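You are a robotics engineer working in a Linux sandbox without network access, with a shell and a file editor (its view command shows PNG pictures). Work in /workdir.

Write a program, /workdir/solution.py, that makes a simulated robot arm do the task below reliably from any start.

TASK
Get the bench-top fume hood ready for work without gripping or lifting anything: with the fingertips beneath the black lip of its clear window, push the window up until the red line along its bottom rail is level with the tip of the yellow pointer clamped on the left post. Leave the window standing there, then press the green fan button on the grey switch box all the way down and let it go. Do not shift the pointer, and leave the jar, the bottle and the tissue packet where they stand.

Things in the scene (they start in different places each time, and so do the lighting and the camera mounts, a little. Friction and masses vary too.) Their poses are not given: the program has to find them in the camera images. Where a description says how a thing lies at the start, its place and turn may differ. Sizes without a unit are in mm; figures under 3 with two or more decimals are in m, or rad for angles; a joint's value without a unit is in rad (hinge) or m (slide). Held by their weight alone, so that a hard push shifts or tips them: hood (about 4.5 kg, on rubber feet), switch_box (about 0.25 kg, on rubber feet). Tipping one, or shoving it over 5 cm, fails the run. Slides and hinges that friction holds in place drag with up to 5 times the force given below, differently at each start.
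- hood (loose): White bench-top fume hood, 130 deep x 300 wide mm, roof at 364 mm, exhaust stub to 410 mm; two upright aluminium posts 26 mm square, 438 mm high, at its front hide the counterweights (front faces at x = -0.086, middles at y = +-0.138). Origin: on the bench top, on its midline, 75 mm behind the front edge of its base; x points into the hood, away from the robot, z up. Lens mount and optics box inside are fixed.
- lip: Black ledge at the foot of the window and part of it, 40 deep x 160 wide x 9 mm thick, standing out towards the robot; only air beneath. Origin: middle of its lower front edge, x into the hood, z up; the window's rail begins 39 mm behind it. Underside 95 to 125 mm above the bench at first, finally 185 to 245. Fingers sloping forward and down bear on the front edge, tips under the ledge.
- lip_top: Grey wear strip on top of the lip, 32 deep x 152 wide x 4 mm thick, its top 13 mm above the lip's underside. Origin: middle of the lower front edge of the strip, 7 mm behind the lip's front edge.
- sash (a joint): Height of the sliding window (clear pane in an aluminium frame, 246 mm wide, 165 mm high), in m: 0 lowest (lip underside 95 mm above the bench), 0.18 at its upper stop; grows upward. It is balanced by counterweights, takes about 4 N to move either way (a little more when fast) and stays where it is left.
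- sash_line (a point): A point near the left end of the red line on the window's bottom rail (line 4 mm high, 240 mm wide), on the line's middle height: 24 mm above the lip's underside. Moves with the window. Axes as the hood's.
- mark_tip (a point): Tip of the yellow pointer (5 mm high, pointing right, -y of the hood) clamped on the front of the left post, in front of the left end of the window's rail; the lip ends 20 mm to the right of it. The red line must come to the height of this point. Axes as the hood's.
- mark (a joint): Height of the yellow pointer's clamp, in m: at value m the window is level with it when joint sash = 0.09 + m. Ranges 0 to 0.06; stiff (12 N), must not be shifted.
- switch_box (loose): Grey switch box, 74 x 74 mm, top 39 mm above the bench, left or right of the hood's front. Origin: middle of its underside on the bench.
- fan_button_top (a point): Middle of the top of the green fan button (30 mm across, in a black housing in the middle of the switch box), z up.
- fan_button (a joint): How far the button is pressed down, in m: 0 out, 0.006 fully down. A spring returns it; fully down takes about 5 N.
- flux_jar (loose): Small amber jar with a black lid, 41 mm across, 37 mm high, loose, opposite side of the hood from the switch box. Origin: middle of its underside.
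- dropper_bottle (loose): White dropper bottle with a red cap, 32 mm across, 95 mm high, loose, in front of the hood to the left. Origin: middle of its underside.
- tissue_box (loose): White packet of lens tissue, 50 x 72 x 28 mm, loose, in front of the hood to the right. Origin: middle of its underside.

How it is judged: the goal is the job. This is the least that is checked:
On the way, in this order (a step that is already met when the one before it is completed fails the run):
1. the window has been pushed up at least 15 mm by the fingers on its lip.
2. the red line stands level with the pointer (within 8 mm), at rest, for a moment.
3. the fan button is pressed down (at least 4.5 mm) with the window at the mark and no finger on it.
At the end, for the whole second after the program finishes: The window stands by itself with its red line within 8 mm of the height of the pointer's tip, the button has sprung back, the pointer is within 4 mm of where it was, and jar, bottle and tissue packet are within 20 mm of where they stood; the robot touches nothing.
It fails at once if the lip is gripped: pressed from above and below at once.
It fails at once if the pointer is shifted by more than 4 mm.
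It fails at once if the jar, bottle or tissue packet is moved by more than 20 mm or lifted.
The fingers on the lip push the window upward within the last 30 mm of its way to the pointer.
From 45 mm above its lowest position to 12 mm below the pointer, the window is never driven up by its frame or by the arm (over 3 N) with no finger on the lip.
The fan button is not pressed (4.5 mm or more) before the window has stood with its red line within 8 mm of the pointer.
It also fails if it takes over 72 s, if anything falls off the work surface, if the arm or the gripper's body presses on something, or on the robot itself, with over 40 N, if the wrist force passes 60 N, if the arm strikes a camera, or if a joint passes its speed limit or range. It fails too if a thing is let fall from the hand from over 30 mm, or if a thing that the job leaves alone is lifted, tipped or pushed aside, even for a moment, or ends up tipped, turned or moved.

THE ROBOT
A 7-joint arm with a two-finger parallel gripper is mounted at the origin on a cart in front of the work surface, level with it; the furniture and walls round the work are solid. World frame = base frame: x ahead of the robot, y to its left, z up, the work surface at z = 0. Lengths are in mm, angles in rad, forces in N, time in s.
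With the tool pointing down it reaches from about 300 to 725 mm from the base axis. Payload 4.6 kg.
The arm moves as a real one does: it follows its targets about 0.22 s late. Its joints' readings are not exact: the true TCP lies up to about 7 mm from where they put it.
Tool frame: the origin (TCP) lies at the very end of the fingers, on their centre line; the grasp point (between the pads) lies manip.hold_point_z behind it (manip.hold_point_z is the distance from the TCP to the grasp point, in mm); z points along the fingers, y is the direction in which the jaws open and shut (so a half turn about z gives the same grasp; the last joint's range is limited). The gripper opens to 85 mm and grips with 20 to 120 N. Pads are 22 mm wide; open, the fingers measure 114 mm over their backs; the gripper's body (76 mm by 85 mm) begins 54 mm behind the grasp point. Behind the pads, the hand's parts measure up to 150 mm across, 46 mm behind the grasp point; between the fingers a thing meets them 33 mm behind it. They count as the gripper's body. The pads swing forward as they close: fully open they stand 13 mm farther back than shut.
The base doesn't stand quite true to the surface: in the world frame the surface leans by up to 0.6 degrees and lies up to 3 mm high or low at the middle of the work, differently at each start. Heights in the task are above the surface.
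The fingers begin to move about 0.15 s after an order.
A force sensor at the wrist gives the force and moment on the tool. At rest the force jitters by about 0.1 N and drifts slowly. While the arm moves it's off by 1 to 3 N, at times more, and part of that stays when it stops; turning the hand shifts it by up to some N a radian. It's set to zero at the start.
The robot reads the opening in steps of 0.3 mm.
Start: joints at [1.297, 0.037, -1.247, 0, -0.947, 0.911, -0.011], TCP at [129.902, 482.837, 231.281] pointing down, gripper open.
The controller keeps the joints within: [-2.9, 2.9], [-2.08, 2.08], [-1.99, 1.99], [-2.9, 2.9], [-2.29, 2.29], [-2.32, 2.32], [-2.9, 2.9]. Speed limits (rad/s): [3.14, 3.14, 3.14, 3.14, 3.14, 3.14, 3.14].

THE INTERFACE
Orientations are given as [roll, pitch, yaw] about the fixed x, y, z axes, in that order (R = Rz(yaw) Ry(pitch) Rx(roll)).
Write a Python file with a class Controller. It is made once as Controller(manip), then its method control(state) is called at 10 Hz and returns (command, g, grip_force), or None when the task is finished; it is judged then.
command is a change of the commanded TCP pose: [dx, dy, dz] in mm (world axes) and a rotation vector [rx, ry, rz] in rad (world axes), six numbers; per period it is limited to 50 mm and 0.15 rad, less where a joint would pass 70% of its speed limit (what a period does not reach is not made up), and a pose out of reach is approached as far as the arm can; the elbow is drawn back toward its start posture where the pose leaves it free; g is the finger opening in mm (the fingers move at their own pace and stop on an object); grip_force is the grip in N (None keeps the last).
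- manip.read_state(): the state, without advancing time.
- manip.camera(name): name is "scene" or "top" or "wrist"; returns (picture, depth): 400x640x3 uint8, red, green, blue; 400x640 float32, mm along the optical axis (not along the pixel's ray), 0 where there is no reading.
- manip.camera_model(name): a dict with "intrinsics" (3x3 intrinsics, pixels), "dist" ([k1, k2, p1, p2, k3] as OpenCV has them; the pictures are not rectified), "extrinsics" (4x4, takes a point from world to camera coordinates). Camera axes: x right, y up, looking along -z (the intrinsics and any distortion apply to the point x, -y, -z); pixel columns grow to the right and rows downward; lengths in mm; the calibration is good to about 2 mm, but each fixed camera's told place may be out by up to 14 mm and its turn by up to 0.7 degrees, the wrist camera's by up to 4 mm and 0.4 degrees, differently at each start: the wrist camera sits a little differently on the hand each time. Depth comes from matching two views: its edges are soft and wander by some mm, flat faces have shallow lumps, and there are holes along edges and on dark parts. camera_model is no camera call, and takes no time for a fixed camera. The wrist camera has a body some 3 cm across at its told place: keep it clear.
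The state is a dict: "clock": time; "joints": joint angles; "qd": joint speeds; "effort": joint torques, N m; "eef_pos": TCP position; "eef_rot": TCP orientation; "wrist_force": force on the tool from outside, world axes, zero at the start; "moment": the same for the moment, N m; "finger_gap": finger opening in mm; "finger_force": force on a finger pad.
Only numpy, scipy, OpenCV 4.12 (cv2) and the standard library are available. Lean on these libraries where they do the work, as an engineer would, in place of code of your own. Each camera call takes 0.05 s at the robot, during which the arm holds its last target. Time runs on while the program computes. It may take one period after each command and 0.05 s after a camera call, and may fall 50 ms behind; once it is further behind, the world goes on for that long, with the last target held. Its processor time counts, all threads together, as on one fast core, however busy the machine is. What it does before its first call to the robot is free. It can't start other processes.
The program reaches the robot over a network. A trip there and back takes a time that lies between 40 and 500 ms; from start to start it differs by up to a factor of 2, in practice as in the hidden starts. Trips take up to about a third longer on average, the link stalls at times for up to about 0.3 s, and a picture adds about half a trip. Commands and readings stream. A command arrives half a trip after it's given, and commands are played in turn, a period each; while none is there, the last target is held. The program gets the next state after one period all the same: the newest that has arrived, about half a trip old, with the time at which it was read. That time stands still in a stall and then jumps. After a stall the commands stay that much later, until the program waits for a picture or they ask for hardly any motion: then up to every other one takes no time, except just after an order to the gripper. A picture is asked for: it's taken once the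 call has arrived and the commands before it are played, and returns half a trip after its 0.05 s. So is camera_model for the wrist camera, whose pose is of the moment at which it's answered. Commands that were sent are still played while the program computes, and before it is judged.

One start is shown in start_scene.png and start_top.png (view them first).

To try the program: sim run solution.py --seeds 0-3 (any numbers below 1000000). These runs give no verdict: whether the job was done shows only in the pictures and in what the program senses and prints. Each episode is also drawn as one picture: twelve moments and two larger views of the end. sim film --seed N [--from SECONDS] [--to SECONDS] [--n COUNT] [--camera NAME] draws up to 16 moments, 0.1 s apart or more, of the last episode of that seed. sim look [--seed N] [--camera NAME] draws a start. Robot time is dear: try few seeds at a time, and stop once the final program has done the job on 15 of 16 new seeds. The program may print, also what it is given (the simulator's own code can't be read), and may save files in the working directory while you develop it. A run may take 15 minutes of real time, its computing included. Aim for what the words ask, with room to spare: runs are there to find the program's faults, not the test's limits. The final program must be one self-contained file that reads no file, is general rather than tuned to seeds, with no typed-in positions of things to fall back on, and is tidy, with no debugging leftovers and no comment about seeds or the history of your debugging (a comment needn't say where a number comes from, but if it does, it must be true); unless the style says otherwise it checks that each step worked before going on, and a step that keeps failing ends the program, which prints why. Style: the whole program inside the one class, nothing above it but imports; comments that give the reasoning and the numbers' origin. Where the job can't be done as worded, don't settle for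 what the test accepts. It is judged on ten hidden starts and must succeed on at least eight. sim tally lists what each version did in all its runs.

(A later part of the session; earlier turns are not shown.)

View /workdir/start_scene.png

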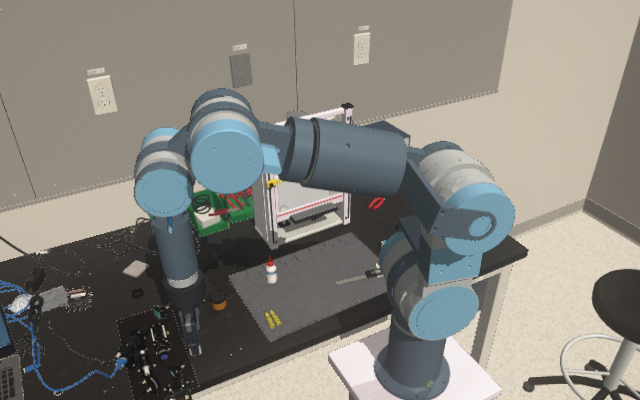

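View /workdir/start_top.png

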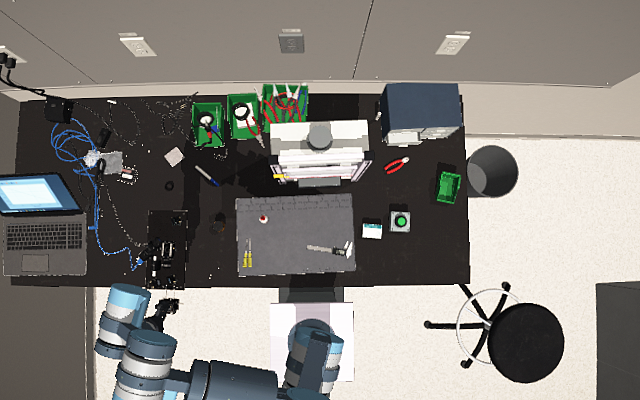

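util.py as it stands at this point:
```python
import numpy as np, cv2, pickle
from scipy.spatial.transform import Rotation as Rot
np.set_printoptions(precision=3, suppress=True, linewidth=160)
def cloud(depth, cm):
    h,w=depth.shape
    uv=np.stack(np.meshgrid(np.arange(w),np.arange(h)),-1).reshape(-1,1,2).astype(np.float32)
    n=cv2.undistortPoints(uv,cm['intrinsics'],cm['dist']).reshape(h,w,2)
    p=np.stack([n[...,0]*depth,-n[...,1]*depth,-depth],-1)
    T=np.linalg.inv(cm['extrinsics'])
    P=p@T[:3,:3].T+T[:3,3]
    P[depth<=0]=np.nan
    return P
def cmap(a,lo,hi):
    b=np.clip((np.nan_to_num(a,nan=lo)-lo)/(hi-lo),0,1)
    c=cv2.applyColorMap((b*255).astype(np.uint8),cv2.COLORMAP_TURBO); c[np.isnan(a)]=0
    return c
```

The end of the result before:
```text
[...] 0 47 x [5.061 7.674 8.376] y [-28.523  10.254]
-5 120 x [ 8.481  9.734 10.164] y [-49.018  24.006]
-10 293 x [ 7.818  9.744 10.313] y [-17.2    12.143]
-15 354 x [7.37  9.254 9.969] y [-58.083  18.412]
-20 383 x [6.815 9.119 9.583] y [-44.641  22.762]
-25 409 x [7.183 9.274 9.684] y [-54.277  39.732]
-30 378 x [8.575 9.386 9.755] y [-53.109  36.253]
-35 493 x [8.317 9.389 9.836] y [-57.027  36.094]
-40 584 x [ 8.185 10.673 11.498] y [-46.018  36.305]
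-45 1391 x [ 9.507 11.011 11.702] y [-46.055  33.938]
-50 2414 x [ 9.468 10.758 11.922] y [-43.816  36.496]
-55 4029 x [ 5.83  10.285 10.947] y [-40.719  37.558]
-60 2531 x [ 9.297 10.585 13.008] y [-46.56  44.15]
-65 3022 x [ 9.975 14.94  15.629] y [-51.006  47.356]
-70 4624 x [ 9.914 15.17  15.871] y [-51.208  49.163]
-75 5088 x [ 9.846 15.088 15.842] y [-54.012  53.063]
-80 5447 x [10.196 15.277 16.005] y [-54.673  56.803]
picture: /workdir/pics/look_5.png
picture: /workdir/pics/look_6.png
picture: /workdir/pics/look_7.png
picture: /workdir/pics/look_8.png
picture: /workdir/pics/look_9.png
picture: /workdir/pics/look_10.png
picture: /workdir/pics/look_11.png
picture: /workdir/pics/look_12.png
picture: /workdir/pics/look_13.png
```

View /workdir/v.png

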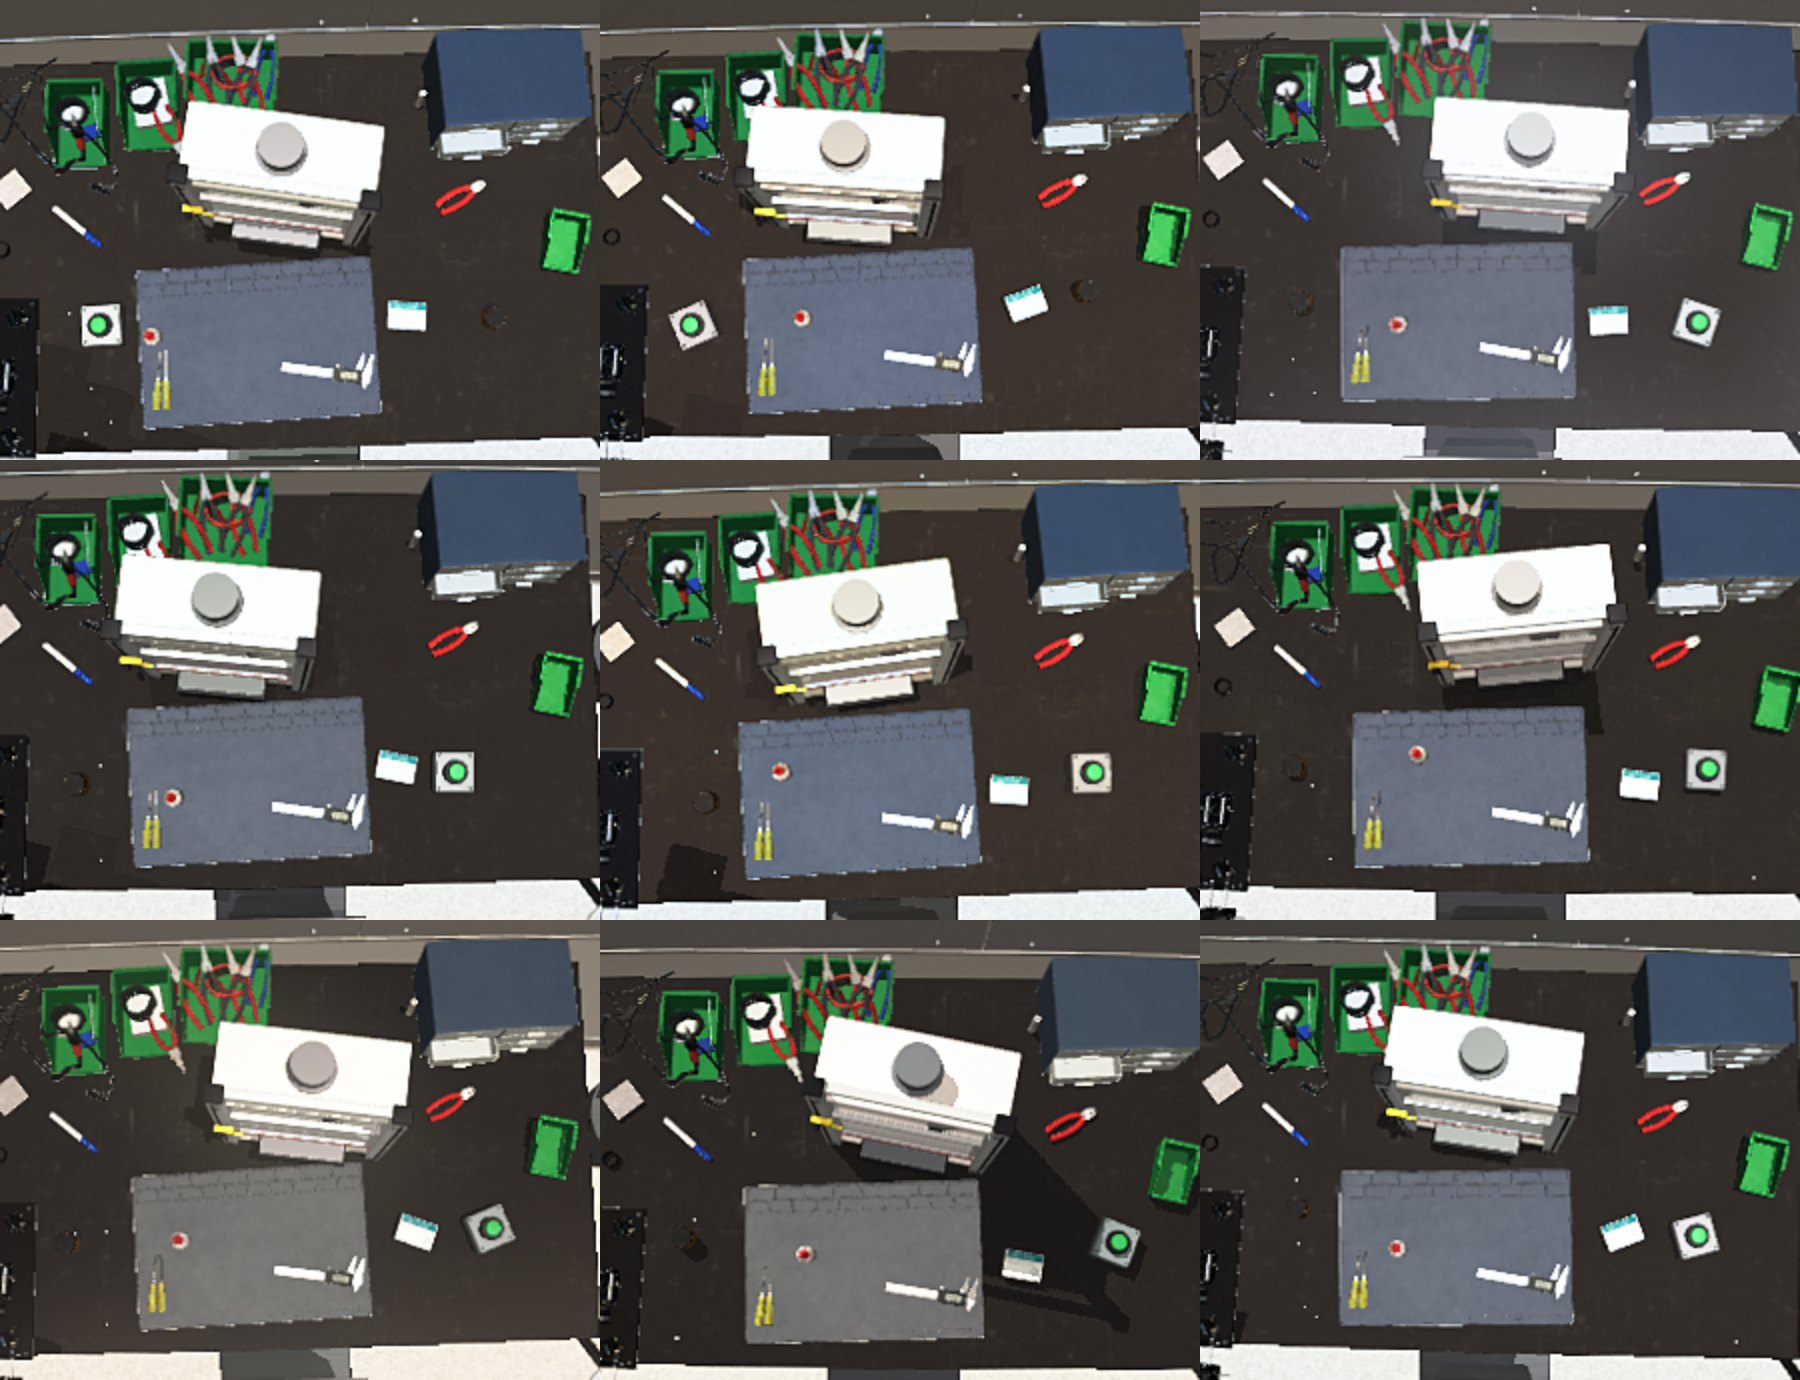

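```bash
cd /workdir; cat > solution.py <<'E'
import cv2
import numpy as np
from scipy.spatial.transform import Rotation


class Controller:
    """Push the fume hood's window up to the pointer, then press the fan button."""

    PERIOD = 0.1

    ROOF_HEIGHT = 364.0
    LIP_TO_LINE = np.array([39.0, 0.0, 24.0])
    LINE_LENGTH = 240.0
    TIP_Y = 100.0
    BUTTON_DIAMETER = 30.0
    BUTTON_TRAVEL = 6.0
    PAD_HALF_WIDTH = 11.0

    ROOF_TO_LIP = 104.0
    POINTER_STANDOFF = 17.0

    SHOULDER_HEIGHT = 295.0
    HAND_LENGTH = 368.0
    ARM_OFFSET = 5.6
    WRIST_REACH = 280.0

    def __init__(self, manip):
        self.manip = manip
        self.state = None
        self.pose = None
        self.sent = None
        self.rays = {}
        self.job = self._job()

    def control(self, state):
        self.state = state
        try:
            return next(self.job), 0.0, 40.0
        except StopIteration:
            return None

    def _job(self):
        self._adopt_measured_pose()
        try:
            lip, button = self._survey()
            lookout = yield from self._raise_window(lip)
            yield from self._press_button(button, lookout)
            print("Done: the window stands at the pointer and the fan button was pressed.")
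        except RuntimeError as reason:
            print(f"Stopped: {reason}.")

    def _raise_window(self, rough_lip):
        azimuth, radius, height = self._cylindrical(rough_lip)
        lookout = self._sloping_pose(azimuth, radius - 85.0, height + 125.0)
        yield from self._go(lookout)
        window = self._see_window()
        for _ in range(3):
            yield from self._push(window)
            yield from self._go(lookout)
            window = self._see_window()
            if abs(window["gap"]) < 4.0:
                return lookout
            if window["gap"] < 0.0:
                raise RuntimeError("too high")
        raise RuntimeError("too low")

    def _push(self, window):
        azimuth, radius, height = self._cylindrical(window["lip"])
        slope = self._sloping_pose(azimuth, radius + 12.0, height - 30.0)[3]
        along = np.array([0.0, np.cos(slope), -np.sin(slope), 0.0])
        across = np.array([0.0, np.sin(slope), np.cos(slope), 0.0])
        touch = np.array([azimuth, radius, height, slope]) + 26.0 * along - self.PAD_HALF_WIDTH * across
        below = touch - [0.0, 0.0, 12.0, 0.0]
        entry = self._sloping_pose(*(below - 42.0 * along)[:3])
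        yield from self._go(entry)
        yield from self._go(below, speed=50.0)
        rise = np.array([0.0, -0.04, 1.0, 0.0])
        yield from self._move(touch + [0.0, 0.0, 6.0, 0.0], speed=15.0)
        yield from self._move(touch + (window["gap"] - 15.0) * rise, speed=35.0)
        for _ in range(4):
            yield from self._settle()
            gap = self._see_window(window)["gap"]
            if gap < 1.0:
                break
            yield from self._move(self.pose + gap * rise, speed=15.0)
        yield from self._move(self.pose - 10.0 * across, speed=30.0)
        yield from self._move(self.pose - 50.0 * along, speed=80.0)

    def _press_button(self, rough_button, lookout):
        azimuth, radius, height = self._cylindrical(rough_button)
        yield from self._move([azimuth, lookout[1], lookout[2], np.radians(65.0)])
        yield from self._go([azimuth, radius, height + 70.0, np.pi / 2])
        button = self._see_button(rough_button)
        azimuth, radius, height = self._cylindrical(button)
        yield from self._go([azimuth, radius, height + 6.0, np.pi / 2], speed=80.0)
        zero = self.state["wrist_force"].copy()
        for _ in range(120):
            if self.state["wrist_force"][2] - zero[2] > 12.0:
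                break
            z = max(self.pose[2] - 0.4, self.state["eef_pos"][2] - 1.5, height - 14.0)
            yield self._command([azimuth, radius, min(z, self.pose[2]), np.pi / 2])
        yield from self._settle()
        yield from self._go([azimuth, radius, height + 70.0, np.pi / 2], speed=80.0)
        self._see_button(button)

    # ---- vision

    def _view(self, name):
        picture, depth = self.manip.camera(name)
        model = self.manip.camera_model(name)
        if name not in self.rays:
            pixels = np.indices(depth.shape, np.float32)[::-1].reshape(2, -1).T
            flat = cv2.undistortPoints(pixels[:, None].copy(), model["intrinsics"], model["dist"])
            flat = flat.reshape(*depth.shape, 2)
            self.rays[name] = np.dstack([flat[..., 0], -flat[..., 1], -np.ones_like(depth)])
        placement = np.linalg.inv(model["extrinsics"])
        eye, rays = placement[:3, 3], self.rays[name] @ placement[:3, :3].T
        points = eye + rays * np.where(depth > 0, depth, np.nan)[..., None]
        return picture.astype(np.float32), points, eye, rays

    @staticmethod
    def _blobs(mask, smallest):
        count, labels, stats, _ = cv2.connectedComponentsWithStats(mask.astype(np.uint8))
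        areas = stats[:, cv2.CC_STAT_AREA]
        return [labels == k for k in sorted(range(1, count), key=lambda k: -areas[k]) if areas[k] >= smallest]

    @staticmethod
    def _green(picture):
        rest = np.maximum(picture[..., 0], picture[..., 2])
        return (picture[..., 1] > 1.3 * rest) & (picture[..., 1] > rest + 20.0)

    def _survey(self):
        picture, points, _, _ = self._view("top")
        x, y, z = np.moveaxis(points, 2, 0)
        ahead = (x > 300.0) & (x < 850.0) & (np.abs(y) < 550.0)
        self.bench = np.median(z[ahead])
        tall = ahead & (z > self.bench + self.ROOF_HEIGHT - 25.0)
        tall = cv2.morphologyEx(tall.astype(np.uint8), cv2.MORPH_CLOSE, np.ones((5, 5), np.uint8))
        for blob in self._blobs(tall, 1000):
            outline = points[blob & np.isfinite(z)][:, :2].astype(np.float32)
            corners = cv2.boxPoints(cv2.minAreaRect(outline))
            short, long = sorted(np.diff(corners[:3], axis=0), key=np.linalg.norm)
            if abs(np.linalg.norm(long) - 300.0) < 50.0:
                break
        else:
            raise RuntimeError("no hood")
        inward = short / np.linalg.norm(short) * np.sign(short[0])
        lip = np.append(corners.mean(axis=0) - self.ROOF_TO_LIP * inward, 110.0)
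        found = []
        for blob in self._blobs(self._green(picture) & ahead, 15):
            spot = points[blob]
            centre = np.median(spot, axis=0)
            diameter = 2 * cv2.minEnclosingCircle(spot[:, :2].astype(np.float32))[1]
            if (centre - lip)[:2] @ inward < 50.0 and abs(diameter - self.BUTTON_DIAMETER) < 12.0:
                found.append(centre - [0.0, 0.0, self.bench])
        if not found:
            raise RuntimeError("no button")
        self.rough_lip = lip
        return lip, found[0]

    def _see_window(self, known=None):
        picture, points, eye, rays = self._view("wrist")
        red, green, blue = np.moveaxis(picture, 2, 0)
        rest = np.maximum(green, blue)
        line = points[(red > 1.5 * rest) & (red > rest + 20.0) & (points[..., 2] > 105.0)]
        line = line[np.linalg.norm((line - self.rough_lip)[:, :2], axis=1) < 170.0]
        keep = np.abs(line[:, 2] - np.median(line[:, 2])) < 8.0
        fit = cv2.fitLine(line[keep].astype(np.float32), cv2.DIST_HUBER, 0, 0.01, 0.001).ravel().astype(float)
        left, middle = fit[:3] * np.sign(fit[1]), fit[3:]
        inward = np.cross(left, [0.0, 0.0, 1.0])
        inward /= np.linalg.norm(inward)
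        axes = np.column_stack([inward, left, np.cross(inward, left)])
        local = (line - middle) @ axes
        ends = np.percentile(local[np.hypot(local[:, 0], local[:, 2]) < 6.0, 1], [0.2, 99.8])
        middle = middle + left * (ends.mean() if known is None else (known["lip"] - middle) @ left)
        warm = np.minimum(red, green)
        for blob in self._blobs((warm > 1.6 * blue) & (warm > blue + 25.0) & (green > 0.55 * red), 60):
            directions = rays[blob] @ axes
            origin = (eye - middle) @ axes
            hits = origin + directions * ((-self.POINTER_STANDOFF - origin[0]) / directions[:, :1])
            tip_y = hits[:, 1].min()
            if abs(tip_y - self.TIP_Y) < 12.0:
                gap = hits[hits[:, 1] < tip_y + 10.0, 2].mean()
                break
        else:
            raise RuntimeError("no pointer")
        print("window", middle.round(1), left.round(3), np.ptp(ends).round(1), tip_y.round(1), gap.round(2), round(self.state["clock"], 1))
        return {"lip": middle - axes @ self.LIP_TO_LINE, "gap": gap}

    def _see_button(self, expected):
        picture, points, _, _ = self._view("wrist")
        near = np.linalg.norm(points - expected, axis=2) < 70.0
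        for blob in self._blobs(self._green(picture) & near, 200):
            spot = points[blob]
            centre, radius = cv2.minEnclosingCircle(spot[:, :2].astype(np.float32))
            print("button", expected.round(1), centre, radius, np.median(spot[:, 2]))
            if abs(2 * radius - self.BUTTON_DIAMETER) < 8.0:
                return np.append(centre, np.median(spot[:, 2]))
        raise RuntimeError("no button")

    # ---- motion

    @staticmethod
    def _cylindrical(point):
        return np.arctan2(point[1], point[0]), np.hypot(point[0], point[1]), point[2]

    def _sloping_pose(self, azimuth, radius, height):
        slopes = np.radians(np.arange(30.0, 90.0, 0.5))
        reach = np.hypot(radius - self.HAND_LENGTH * np.cos(slopes),
                         height + self.HAND_LENGTH * np.sin(slopes) - self.SHOULDER_HEIGHT)
        return np.array([azimuth, radius, height, slopes[np.argmax(reach >= self.WRIST_REACH)]])

    def _cartesian(self, pose):
        azimuth, radius, height, slope = pose
        yaw = azimuth - self.ARM_OFFSET / radius
        return (np.array([radius * np.cos(azimuth), radius * np.sin(azimuth), height]),
                Rotation.from_euler("xyz", [np.pi, slope - np.pi / 2, yaw]))

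    def _adopt_measured_pose(self):
        position, rotation = np.array(self.state["eef_pos"]), Rotation.from_euler("xyz", self.state["eef_rot"])
        self.sent = position, rotation
        self.pose = np.append(self._cylindrical(position), np.pi / 2 + self.state["eef_rot"][1])

    def _command(self, pose):
        position, rotation = self._cartesian(pose)
        change = np.append(position - self.sent[0], (rotation * self.sent[1].inv()).as_rotvec())
        self.pose, self.sent = np.array(pose), (position, rotation)
        return change

    def _move(self, goal, speed=250.0):
        start, way = self.pose, np.asarray(goal) - self.pose
        length = np.linalg.norm(way[:3] * [start[1], 1.0, 1.0])
        duration = max(length / speed, abs(way[3]) / 0.35)
        steps = int(np.ceil(duration / self.PERIOD)) + 4
        pace = np.minimum(np.minimum(np.arange(1, steps + 1), np.arange(steps, 0, -1)), 5)
        for share in np.cumsum(pace) / pace.sum():
            yield self._command(start + share * way)

    def _settle(self):
        for count in range(25):
            yield np.zeros(6)
            arrived = np.linalg.norm(self.state["eef_pos"] - self.sent[0]) < 0.7
            if np.abs(self.state["qd"]).max() < 0.006 and (arrived or count >= 12):
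                return

    def _go(self, goal, speed=250.0):
        for _ in range(3):
            yield from self._move(goal, speed)
            yield from self._settle()
            if np.linalg.norm(self.state["eef_pos"] - self.sent[0]) < 1.5:
                return
            print("redo", self.state["eef_pos"] - self.sent[0])
            self._adopt_measured_pose()
        raise RuntimeError("the arm does not reach its target")
E
cat > wrap.txt <<'E'

import pickle as _pk, time as _t
_C=Controller
class _M:
    def __init__(s,m): s.m=m; s.pics=[]
    def camera(s,n):
        s.last=s.m.camera(n); return s.last
    def camera_model(s,n):
        cm=s.m.camera_model(n); s.pics.append((n,)+tuple(s.last)+(cm,s.m.read_state())); return cm
    def __getattr__(s,k): return getattr(s.m,k)
class Controller(_C):
    def __init__(s,m):
        s._m=_M(m); s._log=[]; super().__init__(s._m)
    def control(s,st):
        try: r=super().control(st)
        except Exception:
            import traceback; print(traceback.format_exc()); r=None
        s._log.append(dict(st,cp=s.sent[0].copy(),pose=s.pose.copy()))
        if r is None:
            f=f'data/r_{int(_t.time()*1000)%10**9}.pkl'; print(f); _pk.dump((s._log,s._m.pics),open(f,'wb'))
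        return r
E
cat solution.py wrap.txt > dev.py; sim run dev.py --seeds 0
```

```text
seed 0: ran (28.06 s, 0.1 s of it while the program computed)
  peaks (forces smoothed over 0.04 s; joint_speed as a share of its limit): {'wrist_N': 7.65, 'joint_speed': 0.39}
  printed:
    window [610.7 -29.9 151.9] [0.183 0.983 0.002] 239.0 99.5 120.83 4.2
    window [609.1 -29.6 253.9] [0.181 0.983 0.001] 240.7 95.4 19.53 15.4
    window [609.  -29.6 273.1] [0.181 0.983 0.001] 240.4 95.0 5.36 20.1
    window [609.1 -29.6 277.9] [0.182 0.983 0.001] 241.4 95.0 0.91 22.8
    window [608.7 -29.8 278.3] [0.182 0.983 0.003] 238.7 98.2 -4.62 26.4
    Stopped: too high.
    data/r_223311844.pkl
seed 0 drawn, picture: /workdir/pics/film_4_0.png
1 run
```

View /workdir/pics/film_4_0.png

```bash
cd /workdir; cat > show.py <<'E'
from util import *
import sys
log,pics=pickle.load(open(sys.argv[1],'rb'))
a,b,n=(float(x) for x in sys.argv[2:5])
for l in log[::int(n)]:
    if a<=l['clock']<=b: print(round(l['clock'],2),l['eef_pos'].round(1),(l['eef_pos']-l['cp']).round(2),round(np.degrees(l['pose'][3]),1),l['joints'].round(2),l['wrist_force'].round(1))
ims=[p[1][...,::-1] for p in pics[1:]]
while len(ims)%3: ims.append(ims[0]*0)
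cv2.imwrite('v.png',np.vstack([np.hstack(ims[i:i+3]) for i in range(0,len(ims),3)]))
E
python3 show.py data/r_223311844.pkl 3 28 2
```

View /workdir/v.png

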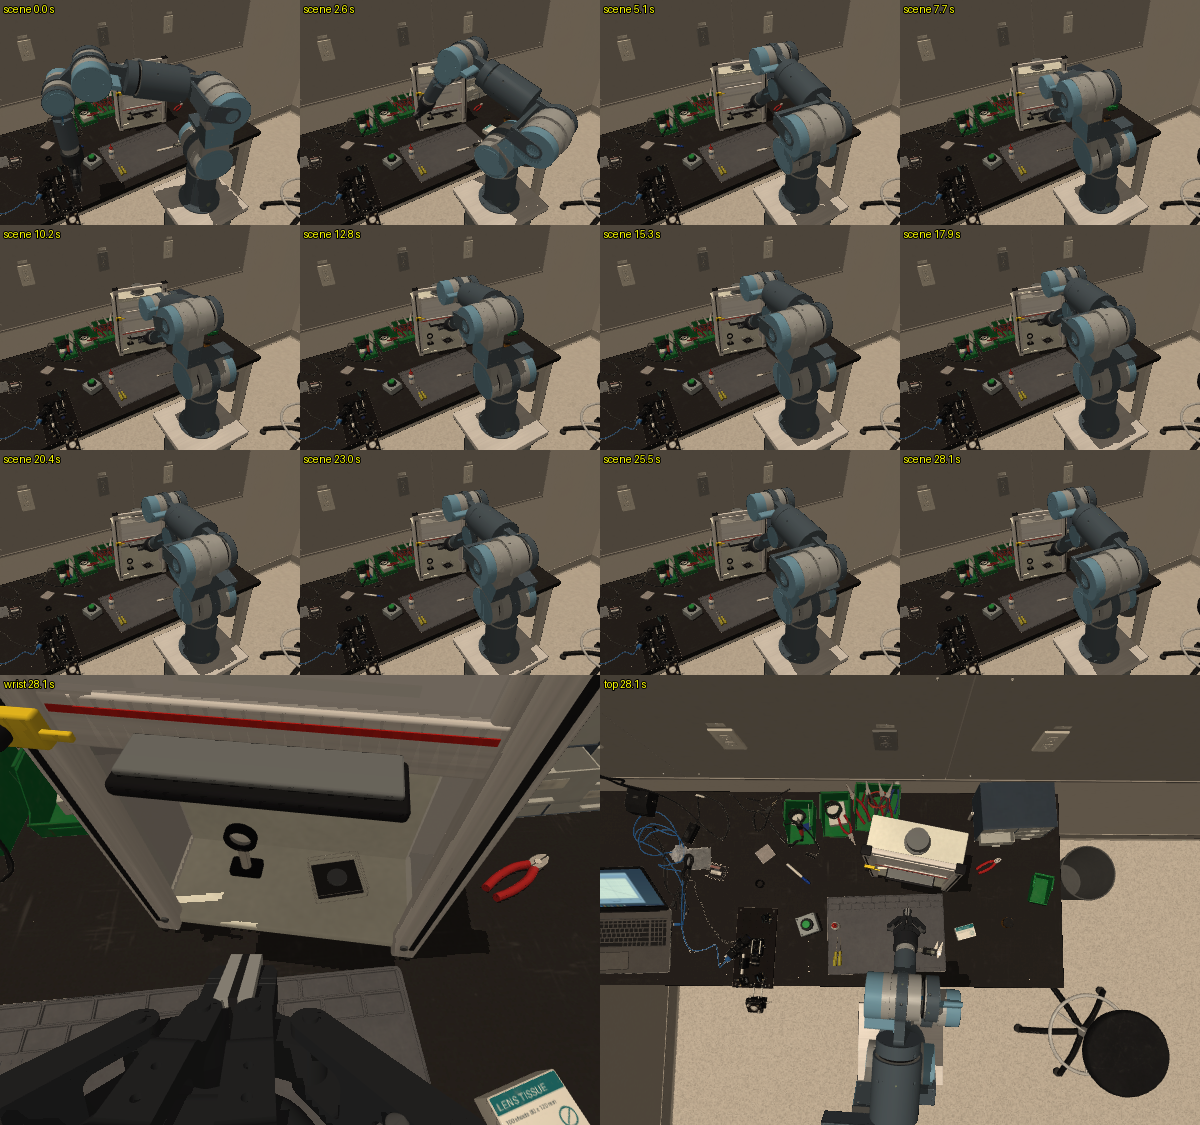

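```text
3.0 [484.4 100.9 234.3] [-8.5  93.28 -0.55] 43.1 [ 0.19 -0.76 -1.98  0.   -1.34 -0.12  0.  ] [ 2.1 -4.9  3.6]
3.2 [491.4  53.9 234.7] [-1.05 70.09 -0.25] 41.4 [ 0.1  -0.75 -1.98  0.   -1.5  -0.35  0.  ] [ 2.5 -4.4  3.2]
3.39 [493.1  14.6 234.7] [ 0.97 35.51 -0.3 ] 41.0 [ 0.02 -0.73 -1.99 -0.   -1.64 -0.57  0.  ] [ 2.2 -4.6  3.7]
3.6 [492.5 -11.3 235.1] [0.34 9.56 0.14] 41.0 [-0.03 -0.7  -1.99 -0.   -1.74 -0.73  0.  ] [ 2.1 -4.3  2.8]
3.8 [492.4 -19.2 235.6] [0.21 1.71 0.56] 41.0 [-0.05 -0.69 -1.99 -0.   -1.77 -0.78  0.  ] [ 2.6 -4.3  3.6]
3.99 [492.3 -20.4 235.4] [0.17 0.45 0.37] 41.0 [-0.05 -0.69 -1.99 -0.   -1.77 -0.79  0.  ] [ 2.6 -3.8  3.6]
4.2 [492.3 -20.7 235.2] [-1.93  0.25  4.14] 41.0 [-0.05 -0.69 -1.99 -0.   -1.77 -0.79  0.  ] [ 2.4 -4.1  3.7]
4.74 [492.3 -20.8 235. ] [-12.05   0.35  23.79] 40.9 [-0.05 -0.69 -1.99 -0.   -1.77 -0.79  0.  ] [ 2.3 -4.2  3.8]
4.93 [495.2 -20.9 229.8] [-27.34   0.51  54.35] 40.8 [-0.05 -0.66 -1.99 -0.   -1.79 -0.83  0.  ] [ 2.6 -3.7  4.2]
5.13 [504.9 -21.5 211.1] [-35.88   0.28  71.37] 40.6 [-0.05 -0.58 -1.99 -0.   -1.82 -0.95  0.  ] [ 1.2 -4.6  3.1]
5.33 [521.5 -22.  178. ] [-29.42  -0.11  58.19] 40.5 [-0.05 -0.43 -1.99 -0.   -1.85 -1.12  0.  ] [ 2.6 -4.5  3.4]
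5.54 [537.9 -22.3 143. ] [-15.02  -0.38  27.14] 40.5 [-0.05 -0.29 -1.99 -0.   -1.84 -1.25  0.  ] [ 2.6 -4.2  3.9]
5.73 [547.7 -22.4 123.2] [-5.26 -0.51  7.33] 40.5 [-0.05 -0.22 -1.98 -0.   -1.81 -1.3   0.  ] [ 3.1 -4.6  4.1]
5.93 [551.8 -22.1 117.2] [-1.15 -0.19  1.29] 40.5 [-0.05 -0.19 -1.98 -0.   -1.8  -1.31  0.  ] [ 2.8 -4.   3.7]
6.14 [552.8 -21.9 116.3] [-0.16  0.05  0.42] 40.5 [-0.05 -0.19 -1.98 -0.   -1.8  -1.31  0.  ] [ 2.4 -4.2  3.7]
6.34 [552.9 -21.8 116.1] [-2.3   0.21  1.81] 40.1 [-0.05 -0.19 -1.98 -0.   -1.8  -1.31  0.  ] [ 2.5 -4.2  3.6]
6.53 [553.3 -21.8 115.9] [-7.33  0.42  5.32] 39.2 [-0.05 -0.19 -1.98 -0.   -1.8  -1.31  0.01] [ 2.2 -4.4  3.9]
6.74 [555.8 -21.9 114.4] [-12.45   0.65   9.13] 37.8 [-0.05 -0.17 -1.98 -0.01 -1.8  -1.34  0.01] [ 2.3 -4.2  3.8]
6.94 [561.3 -22.5 111.1] [-14.72   0.37  11.05] 36.5 [-0.05 -0.15 -1.98  0.   -1.79 -1.38 -0.01] [ 2.2 -4.5  4. ]
7.14 [568.4 -22.4 106. ] [-14.52   0.72  10.7 ] 35.3 [-0.05 -0.11 -1.98  0.01 -1.79 -1.43 -0.01] [ 2.2 -4.1  4.6]
7.33 [575.5 -23.  100.8] [-11.26   0.24   8.16] 34.6 [-0.05 -0.07 -1.98  0.   -1.78 -1.48 -0.01] [ 2.3 -4.4  3.7]
7.54 [582.2 -23.1  96. ] [-5.3   0.24  3.86] 34.5 [-0.05 -0.04 -1.98  0.   -1.76 -1.52 -0.  ] [ 2.4 -3.6  3.9]
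7.74 [586.1 -23.1  93.3] [-1.42  0.15  1.18] 34.5 [-0.05 -0.02 -1.98  0.   -1.75 -1.54 -0.  ] [ 2. -4.  4.]
7.93 [587.3 -23.2  92.4] [-0.23  0.13  0.35] 34.5 [-0.05 -0.01 -1.98  0.   -1.75 -1.55 -0.  ] [ 2.3 -4.   4. ]
8.14 [587.5 -23.2  92.3] [ 0.03  0.12 -0.67] 34.5 [-0.05 -0.01 -1.98  0.   -1.75 -1.55 -0.  ] [ 2.1 -4.2  4.2]
8.33 [587.6 -23.2  92.3] [ 0.06  0.12 -2.8 ] 34.5 [-0.05 -0.01 -1.98  0.   -1.75 -1.55 -0.  ] [ 2.2 -4.4  3.9]
8.53 [587.5 -23.2  92.7] [ 0.03  0.12 -5.35] 34.5 [-0.05 -0.01 -1.98  0.   -1.75 -1.55 -0.  ] [ 2.1 -4.   4. ]
8.74 [587.4 -23.2  95. ] [-0.09  0.13 -6.11] 34.5 [-0.05 -0.02 -1.98  0.   -1.75 -1.55 -0.  ] [ 2.3 -4.3  4. ]
8.94 [587.5 -23.2  98. ] [ 0.04  0.12 -6.06] 34.5 [-0.05 -0.02 -1.98  0.   -1.76 -1.55 -0.  ] [ 2.  -4.4  3.7]
9.14 [587.6 -23.2 101.1] [ 0.07  0.13 -6.03] 34.5 [-0.05 -0.03 -1.98  0.   -1.77 -1.54 -0.  ] [ 2.2 -4.1  4.1]
9.34 [587.6 -23.2 104.1] [ 0.07  0.14 -5.13] 34.5 [-0.05 -0.03 -1.97  0.   -1.77 -1.54 -0.  ] [ 2.3 -4.1  3.8]
9.54 [587.2 -23.1 106.4] [-0.33  0.16 -3.7 ] 34.5 [-0.05 -0.04 -1.97  0.   -1.78 -1.54 -0.  ] [ 2.7 -4.  -0.6]
9.74 [587.3 -23.1 108.6] [-0.09  0.21 -3.56] 34.5 [-0.05 -0.04 -1.97  0.   -1.78 -1.54 -0.  ] [ 0.9 -4.7 -0.1]
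9.93 [587.4 -23.  109.8] [ 0.18  0.25 -7.17] 34.5 [-0.05 -0.04 -1.97  0.   -1.78 -1.53 -0.  ] [ 0.3 -5.1 -0.2]
10.14 [587.4 -23.1 111.9] [  0.47   0.2  -11.96] 34.5 [-0.05 -0.05 -1.96  0.   -1.79 -1.53 -0.  ] [ 0.5 -4.7 -0.5]
10.34 [587.3 -23.1 116.3] [  0.68   0.14 -14.44] 34.5 [-0.05 -0.06 -1.96  0.   -1.8  -1.53 -0.  ] [ 1.2 -5.  -0.8]
10.53 [587.2 -23.2 122.4] [  0.83   0.1  -15.21] 34.5 [-0.05 -0.07 -1.95  0.   -1.81 -1.52 -0.  ] [ 2.6 -4.9 -0.5]
10.74 [586.9 -23.1 129.5] [  0.82   0.1  -15.05] 34.5 [-0.05 -0.08 -1.95  0.   -1.82 -1.52 -0.  ] [ 3.1 -5.  -0.4]
10.93 [586.5 -23.1 136. ] [  0.79   0.11 -15.42] 34.5 [-0.05 -0.09 -1.94  0.01 -1.84 -1.51 -0.01] [ 3.  -4.7 -0.9]
11.13 [586.2 -23.1 142.8] [  0.76   0.1  -15.46] 34.5 [-0.05 -0.1  -1.93  0.01 -1.85 -1.5  -0.01] [ 3.  -4.6 -0.7]
11.34 [585.9 -23.2 150. ] [  0.75   0.02 -15.17] 34.5 [-0.06 -0.11 -1.92  0.01 -1.86 -1.5  -0.02] [ 3.  -3.7 -0.9]
11.53 [585.7 -23.3 156.8] [  0.8   -0.12 -15.23] 34.5 [-0.07 -0.11 -1.91  0.04 -1.89 -1.51 -0.05] [ 1.6 -4.9 -0.4]
11.73 [585.1 -22.6 163.7] [  0.52   0.54 -15.27] 34.5 [-0.09 -0.07 -1.87  0.1  -2.   -1.63 -0.11] [ 2.8 -6.  -0.5]
11.93 [583.8 -22.3 169.8] [ -0.45   0.86 -16.02] 34.5 [-0.1   0.01 -1.82  0.13 -2.15 -1.8  -0.15] [ 3.2 -4.7 -0.6]
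12.13 [583.7 -22.8 176.5] [ -0.3    0.33 -16.22] 34.5 [-0.09  0.04 -1.8   0.09 -2.23 -1.89 -0.1 ] [ 2.1 -0.3 -1. ]
12.34 [583.6 -23.2 183.6] [ -0.13   0.   -16.02] 34.5 [-0.07  0.02 -1.79  0.04 -2.23 -1.87 -0.05] [ 1.9 -0.3 -0.7]
12.54 [583.8 -23.1 190.9] [  0.36   0.01 -14.87] 34.5 [-0.06 -0.01 -1.78  0.02 -2.21 -1.81 -0.02] [ 0.2 -0.4 -0.6]
12.74 [583.7 -23.1 198.1] [  0.42   0.02 -11.17] 34.5 [-0.06 -0.04 -1.78  0.01 -2.18 -1.75 -0.01] [ 1.  -1.7 -0.4]
12.94 [583.6 -23.2 204.4] [ 0.3  -0.02 -5.51] 34.5 [-0.05 -0.07 -1.78  0.01 -2.15 -1.69 -0.01] [ 2.2 -2.  -0.6]
13.14 [583.8 -23.2 209. ] [ 0.51 -0.08 -0.88] 34.5 [-0.05 -0.1  -1.78  0.01 -2.12 -1.63 -0.01] [ 0.8 -2.  -0.1]
13.33 [583.6 -23.2 210.1] [ 0.34 -0.08  0.22] 34.5 [-0.05 -0.12 -1.79  0.01 -2.09 -1.59 -0.01] [ 2.  -2.1 -0.3]
13.54 [583.5 -23.2 210.2] [ 0.21 -0.09  0.31] 34.5 [-0.05 -0.14 -1.8   0.01 -2.05 -1.54 -0.01] [ 2.4 -2.6  0.3]
13.74 [583.4 -23.2 210.2] [ 0.15 -0.11  0.28] 34.5 [-0.05 -0.16 -1.81  0.01 -2.03 -1.5  -0.01] [ 2.7 -2.8  0.9]
13.94 [583.4 -23.3 210.2] [ 0.12 -0.12  0.25] 34.5 [-0.05 -0.17 -1.81  0.01 -2.   -1.48 -0.01] [ 2.3 -3.   1.5]
14.13 [583.4 -23.3 210.1] [ 0.1  -0.12  0.21] 34.5 [-0.05 -0.18 -1.82  0.01 -1.99 -1.45 -0.01] [ 2.4 -3.1  1.9]
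14.33 [583.4 -23.2 210.1] [ 0.09 -0.09  0.2 ] 34.5 [-0.05 -0.19 -1.82  0.01 -1.97 -1.44 -0.01] [ 2.3 -3.4  2.3]
14.53 [583.3 -23.2 210.1] [ 0.07 -0.08  0.17] 34.5 [-0.05 -0.2  -1.83  0.01 -1.96 -1.42 -0.01] [ 2.5 -3.6  2.7]
14.73 [583.3 -23.2 210.1] [ 0.06 -0.08  0.15] 34.5 [-0.05 -0.2  -1.83  0.01 -1.95 -1.41 -0.01] [ 2.4 -3.7  2.7]
14.94 [583.3 -23.2 210.1] [ 0.06 -0.08  0.15] 34.5 [-0.05 -0.21 -1.83  0.01 -1.95 -1.4  -0.01] [ 2.1 -3.9  2.8]
15.14 [583.3 -23.2 210.1] [ 0.05 -0.08  0.14] 34.5 [-0.05 -0.21 -1.83  0.01 -1.94 -1.39 -0.01] [ 2.1 -3.6  2.8]
15.33 [583.3 -23.2 210.1] [ 0.05 -0.08  0.13] 34.5 [-0.05 -0.21 -1.84  0.01 -1.94 -1.39 -0.01] [ 2.3 -3.7  2.9]
15.87 [583.3 -23.2 210. ] [ 0.07 -0.06 -0.72] 34.5 [-0.05 -0.22 -1.84  0.01 -1.93 -1.38 -0.01] [ 2.1 -3.8  3.1]
16.07 [583.3 -23.2 210.1] [ 0.12 -0.05 -2.59] 34.5 [-0.05 -0.22 -1.84  0.01 -1.93 -1.38 -0.01] [ 2.1 -4.   3. ]
16.27 [582.9 -23.2 210.4] [-0.14 -0.08 -5.11] 34.5 [-0.05 -0.22 -1.84  0.01 -1.93 -1.37 -0.01] [ 2.3 -4.1  2.7]
16.4 [582.6 -23.2 211. ] [-0.35 -0.05 -7.28] 34.5 [-0.05 -0.22 -1.84  0.01 -1.93 -1.37 -0.01] [ 2.4 -4.3 -0.4]
16.68 [582.8 -23.2 214.7] [-0.04 -0.08 -6.41] 34.5 [-0.05 -0.23 -1.83  0.01 -1.93 -1.36 -0.01] [ 1.1 -4.  -0.2]
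16.88 [582.8 -23.2 217.3] [ 0.12 -0.09 -6.61] 34.5 [-0.05 -0.23 -1.83  0.01 -1.92 -1.35 -0.01] [ 0.9 -4.3 -0.4]
17.07 [582.9 -23.2 220. ] [ 0.24 -0.09 -6.64] 34.5 [-0.05 -0.24 -1.83  0.01 -1.92 -1.33 -0.01] [ 0.8 -4.9 -0.5]
17.27 [582.8 -23.2 222.9] [ 0.28 -0.1  -5.73] 34.5 [-0.05 -0.25 -1.82  0.01 -1.92 -1.32 -0.01] [ 1.  -4.7 -0.4]
17.47 [582.7 -23.2 225.7] [ 0.24 -0.1  -3.74] 34.5 [-0.05 -0.26 -1.82  0.01 -1.91 -1.3  -0.01] [ 1.7 -5.2 -0.5]
17.67 [582.7 -23.2 228. ] [ 0.18 -0.09 -1.45] 34.5 [-0.05 -0.26 -1.82  0.   -1.9  -1.29 -0.01] [ 1.6 -5.1 -0.4]
17.88 [582.9 -23.2 230. ] [ 0.42 -0.12  0.53] 34.5 [-0.05 -0.27 -1.82  0.   -1.89 -1.27 -0.01] [ 0.1 -5.  -0.4]
18.07 [582.8 -23.2 230. ] [ 0.32 -0.1   0.56] 34.5 [-0.05 -0.28 -1.83  0.   -1.88 -1.26 -0.01] [ 1.  -5.   0.5]
18.27 [582.7 -23.2 229.9] [ 0.25 -0.08  0.47] 34.5 [-0.05 -0.28 -1.83  0.   -1.87 -1.25 -0.01] [ 1.2 -5.   1.2]
18.47 [582.7 -23.2 229.8] [ 0.21 -0.06  0.39] 34.5 [-0.05 -0.29 -1.83  0.   -1.87 -1.24 -0.01] [ 1.5 -5.1  1.8]
18.68 [582.7 -23.2 229.8] [ 0.16 -0.05  0.32] 34.5 [-0.05 -0.29 -1.83  0.   -1.86 -1.23 -0.01] [ 1.7 -4.8  2.6]
18.87 [582.6 -23.2 229.7] [ 0.13 -0.05  0.27] 34.5 [-0.05 -0.29 -1.84  0.   -1.86 -1.23 -0.01] [ 1.9 -4.7  3. ]
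19.07 [582.6 -23.2 229.7] [ 0.11 -0.05  0.22] 34.5 [-0.05 -0.3  -1.84  0.   -1.85 -1.22 -0.01] [ 1.8 -4.7  3.1]
19.27 [582.6 -23.1 229.6] [ 0.08 -0.04  0.18] 34.5 [-0.05 -0.3  -1.84  0.   -1.85 -1.22 -0.01] [ 1.8 -4.6  3.4]
19.48 [582.6 -23.2 229.6] [ 0.07 -0.08  0.16] 34.5 [-0.05 -0.3  -1.84  0.   -1.85 -1.22 -0.01] [ 1.9 -4.5  3.2]
19.68 [582.6 -23.2 229.6] [ 0.06 -0.07  0.15] 34.5 [-0.05 -0.3  -1.84  0.   -1.85 -1.21 -0.01] [ 2.  -4.6  3.4]
19.88 [582.5 -23.2 229.6] [ 0.05 -0.07  0.13] 34.5 [-0.05 -0.3  -1.84  0.   -1.85 -1.21 -0.01] [ 1.9 -4.5  3.6]
20.07 [582.5 -23.2 229.6] [ 0.05 -0.07 -0.14] 34.5 [-0.05 -0.3  -1.84  0.   -1.85 -1.21 -0.01] [ 2.  -4.4  3.6]
20.63 [582.5 -23.2 229.6] [ 0.1  -0.08 -1.49] 34.5 [-0.05 -0.3  -1.84  0.   -1.84 -1.21 -0.01] [ 2.1 -4.5  3.5]
20.83 [582.3 -23.2 229.6] [-0.01 -0.06 -3.64] 34.5 [-0.05 -0.3  -1.84  0.   -1.84 -1.21 -0.01] [ 2.1 -4.3  4.2]
21.03 [582.2 -23.1 230.4] [-0.13 -0.05 -4.11] 34.5 [-0.05 -0.31 -1.84  0.   -1.84 -1.2  -0.01] [ 3.  -4.2 -0.6]
21.23 [582.2 -23.1 232.6] [-0.06 -0.05 -2.21] 34.5 [-0.05 -0.31 -1.84  0.   -1.84 -1.2  -0.01] [ 3.1 -4.6 -0.3]
21.43 [581.9 -23.1 234. ] [-0.39 -0.   -0.84] 34.5 [-0.05 -0.31 -1.83  0.   -1.84 -1.19 -0.01] [ 2.6 -4.1 -0.4]
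21.63 [582.2 -23.1 235. ] [-0.04 -0.03  0.15] 34.5 [-0.05 -0.31 -1.83  0.   -1.84 -1.19 -0.01] [ 0.1 -4.  -0.5]
21.82 [582.4 -23.1 235.3] [ 0.15 -0.05  0.53] 34.5 [-0.05 -0.32 -1.84  0.   -1.84 -1.18 -0.01] [-1.1 -4.   0.2]
22.03 [582.4 -23.1 235.2] [ 0.17 -0.05  0.42] 34.5 [-0.05 -0.32 -1.84  0.   -1.83 -1.18 -0.01] [-1.2 -3.8  1.4]
22.23 [582.4 -23.1 235.2] [ 0.16 -0.05  0.35] 34.5 [-0.05 -0.32 -1.84  0.   -1.83 -1.17 -0.01] [-1.4 -3.8  2. ]
22.43 [582.4 -23.1 235.1] [ 0.14 -0.05  0.29] 34.5 [-0.05 -0.32 -1.84  0.   -1.83 -1.17 -0.01] [-0.7 -3.7  2.5]
22.62 [582.4 -23.1 235.1] [ 0.12 -0.05  0.25] 34.5 [-0.05 -0.32 -1.84  0.   -1.83 -1.17 -0.01] [-0.6 -4.   2.6]
22.83 [582.4 -23.1 235. ] [ 0.39 -0.06  0.64] 34.5 [-0.05 -0.32 -1.84  0.   -1.82 -1.17 -0.01] [-0.4 -3.8  3.1]
23.32 [582.3 -23.2 235. ] [ 1.77 -0.15  2.63] 34.5 [-0.05 -0.32 -1.84  0.   -1.82 -1.17 -0.01] [-0.1 -3.6  3.3]
23.51 [581.9 -23.1 234.3] [ 3.61 -0.21  5.29] 34.5 [-0.05 -0.33 -1.84  0.   -1.82 -1.17 -0.01] [ 2.2 -3.8  4. ]
23.72 [580.4 -23.1 232.2] [ 3.54 -0.2   5.2 ] 34.5 [-0.05 -0.33 -1.85  0.   -1.82 -1.17 -0.01] [ 1.9 -4.   4.3]
23.92 [578.5 -23.  229.3] [ 3.03 -0.16  1.93] 34.5 [-0.05 -0.33 -1.86  0.   -1.82 -1.18 -0.01] [ 2.2 -4.4  3.9]
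24.12 [577.2 -22.9 227.5] [ 7.63 -0.33 -3.94] 34.5 [-0.05 -0.34 -1.87  0.   -1.82 -1.18 -0.01] [ 2.3 -3.9  4. ]
24.32 [575.1 -22.8 228.4] [ 16.17  -0.65 -10.34] 34.5 [-0.05 -0.34 -1.87  0.   -1.83 -1.19 -0.01] [ 2.2 -4.2  4.1]
24.52 [569.  -22.6 232.2] [ 21.74  -0.92 -14.56] 34.5 [-0.05 -0.37 -1.88  0.   -1.84 -1.19 -0.01] [ 2.  -4.7  4.2]
24.72 [558.9 -22.2 239.1] [ 19.91  -0.86 -13.38] 34.5 [-0.05 -0.4  -1.89  0.   -1.87 -1.19 -0.01] [ 1.5 -4.4  3.7]
24.91 [548.4 -21.8 246.3] [12.94 -0.57 -8.58] 34.5 [-0.05 -0.44 -1.9   0.   -1.9  -1.19 -0.01] [ 1.8 -3.8  3.9]
25.11 [540.3 -21.5 251.8] [11.32 -0.28 -0.08] 35.5 [-0.05 -0.47 -1.9   0.   -1.92 -1.19 -0.01] [ 2.  -4.2  3.5]
25.31 [535.9 -21.3 254.3] [22.11 -0.23  9.38] 37.8 [-0.05 -0.48 -1.9   0.   -1.94 -1.19 -0.01] [ 2.3 -4.3  4.4]
25.51 [528.2 -21.1 251.2] [29.52 -0.14 13.18] 40.0 [-0.05 -0.49 -1.9   0.   -1.95 -1.18 -0.01] [ 2.9 -4.8  4. ]
25.71 [514.  -20.8 244.5] [21.85  0.13  9.48] 41.0 [-0.06 -0.5  -1.9   0.   -1.99 -1.16 -0.  ] [ 1.7 -4.1  3.9]
25.92 [500.2 -20.9 238.6] [ 8.04 -0.03  3.55] 41.0 [-0.06 -0.51 -1.9   0.   -2.02 -1.14 -0.  ] [ 2.5 -4.1  3.5]
26.11 [494.  -20.9 235.9] [ 1.84 -0.04  0.88] 41.0 [-0.06 -0.51 -1.9   0.   -2.03 -1.13 -0.  ] [ 2.8 -4.5  4.1]
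26.31 [492.6 -20.9 235.2] [ 0.39 -0.04  0.24] 41.0 [-0.06 -0.51 -1.9   0.   -2.03 -1.13 -0.  ] [ 2.6 -4.4  3.4]
```

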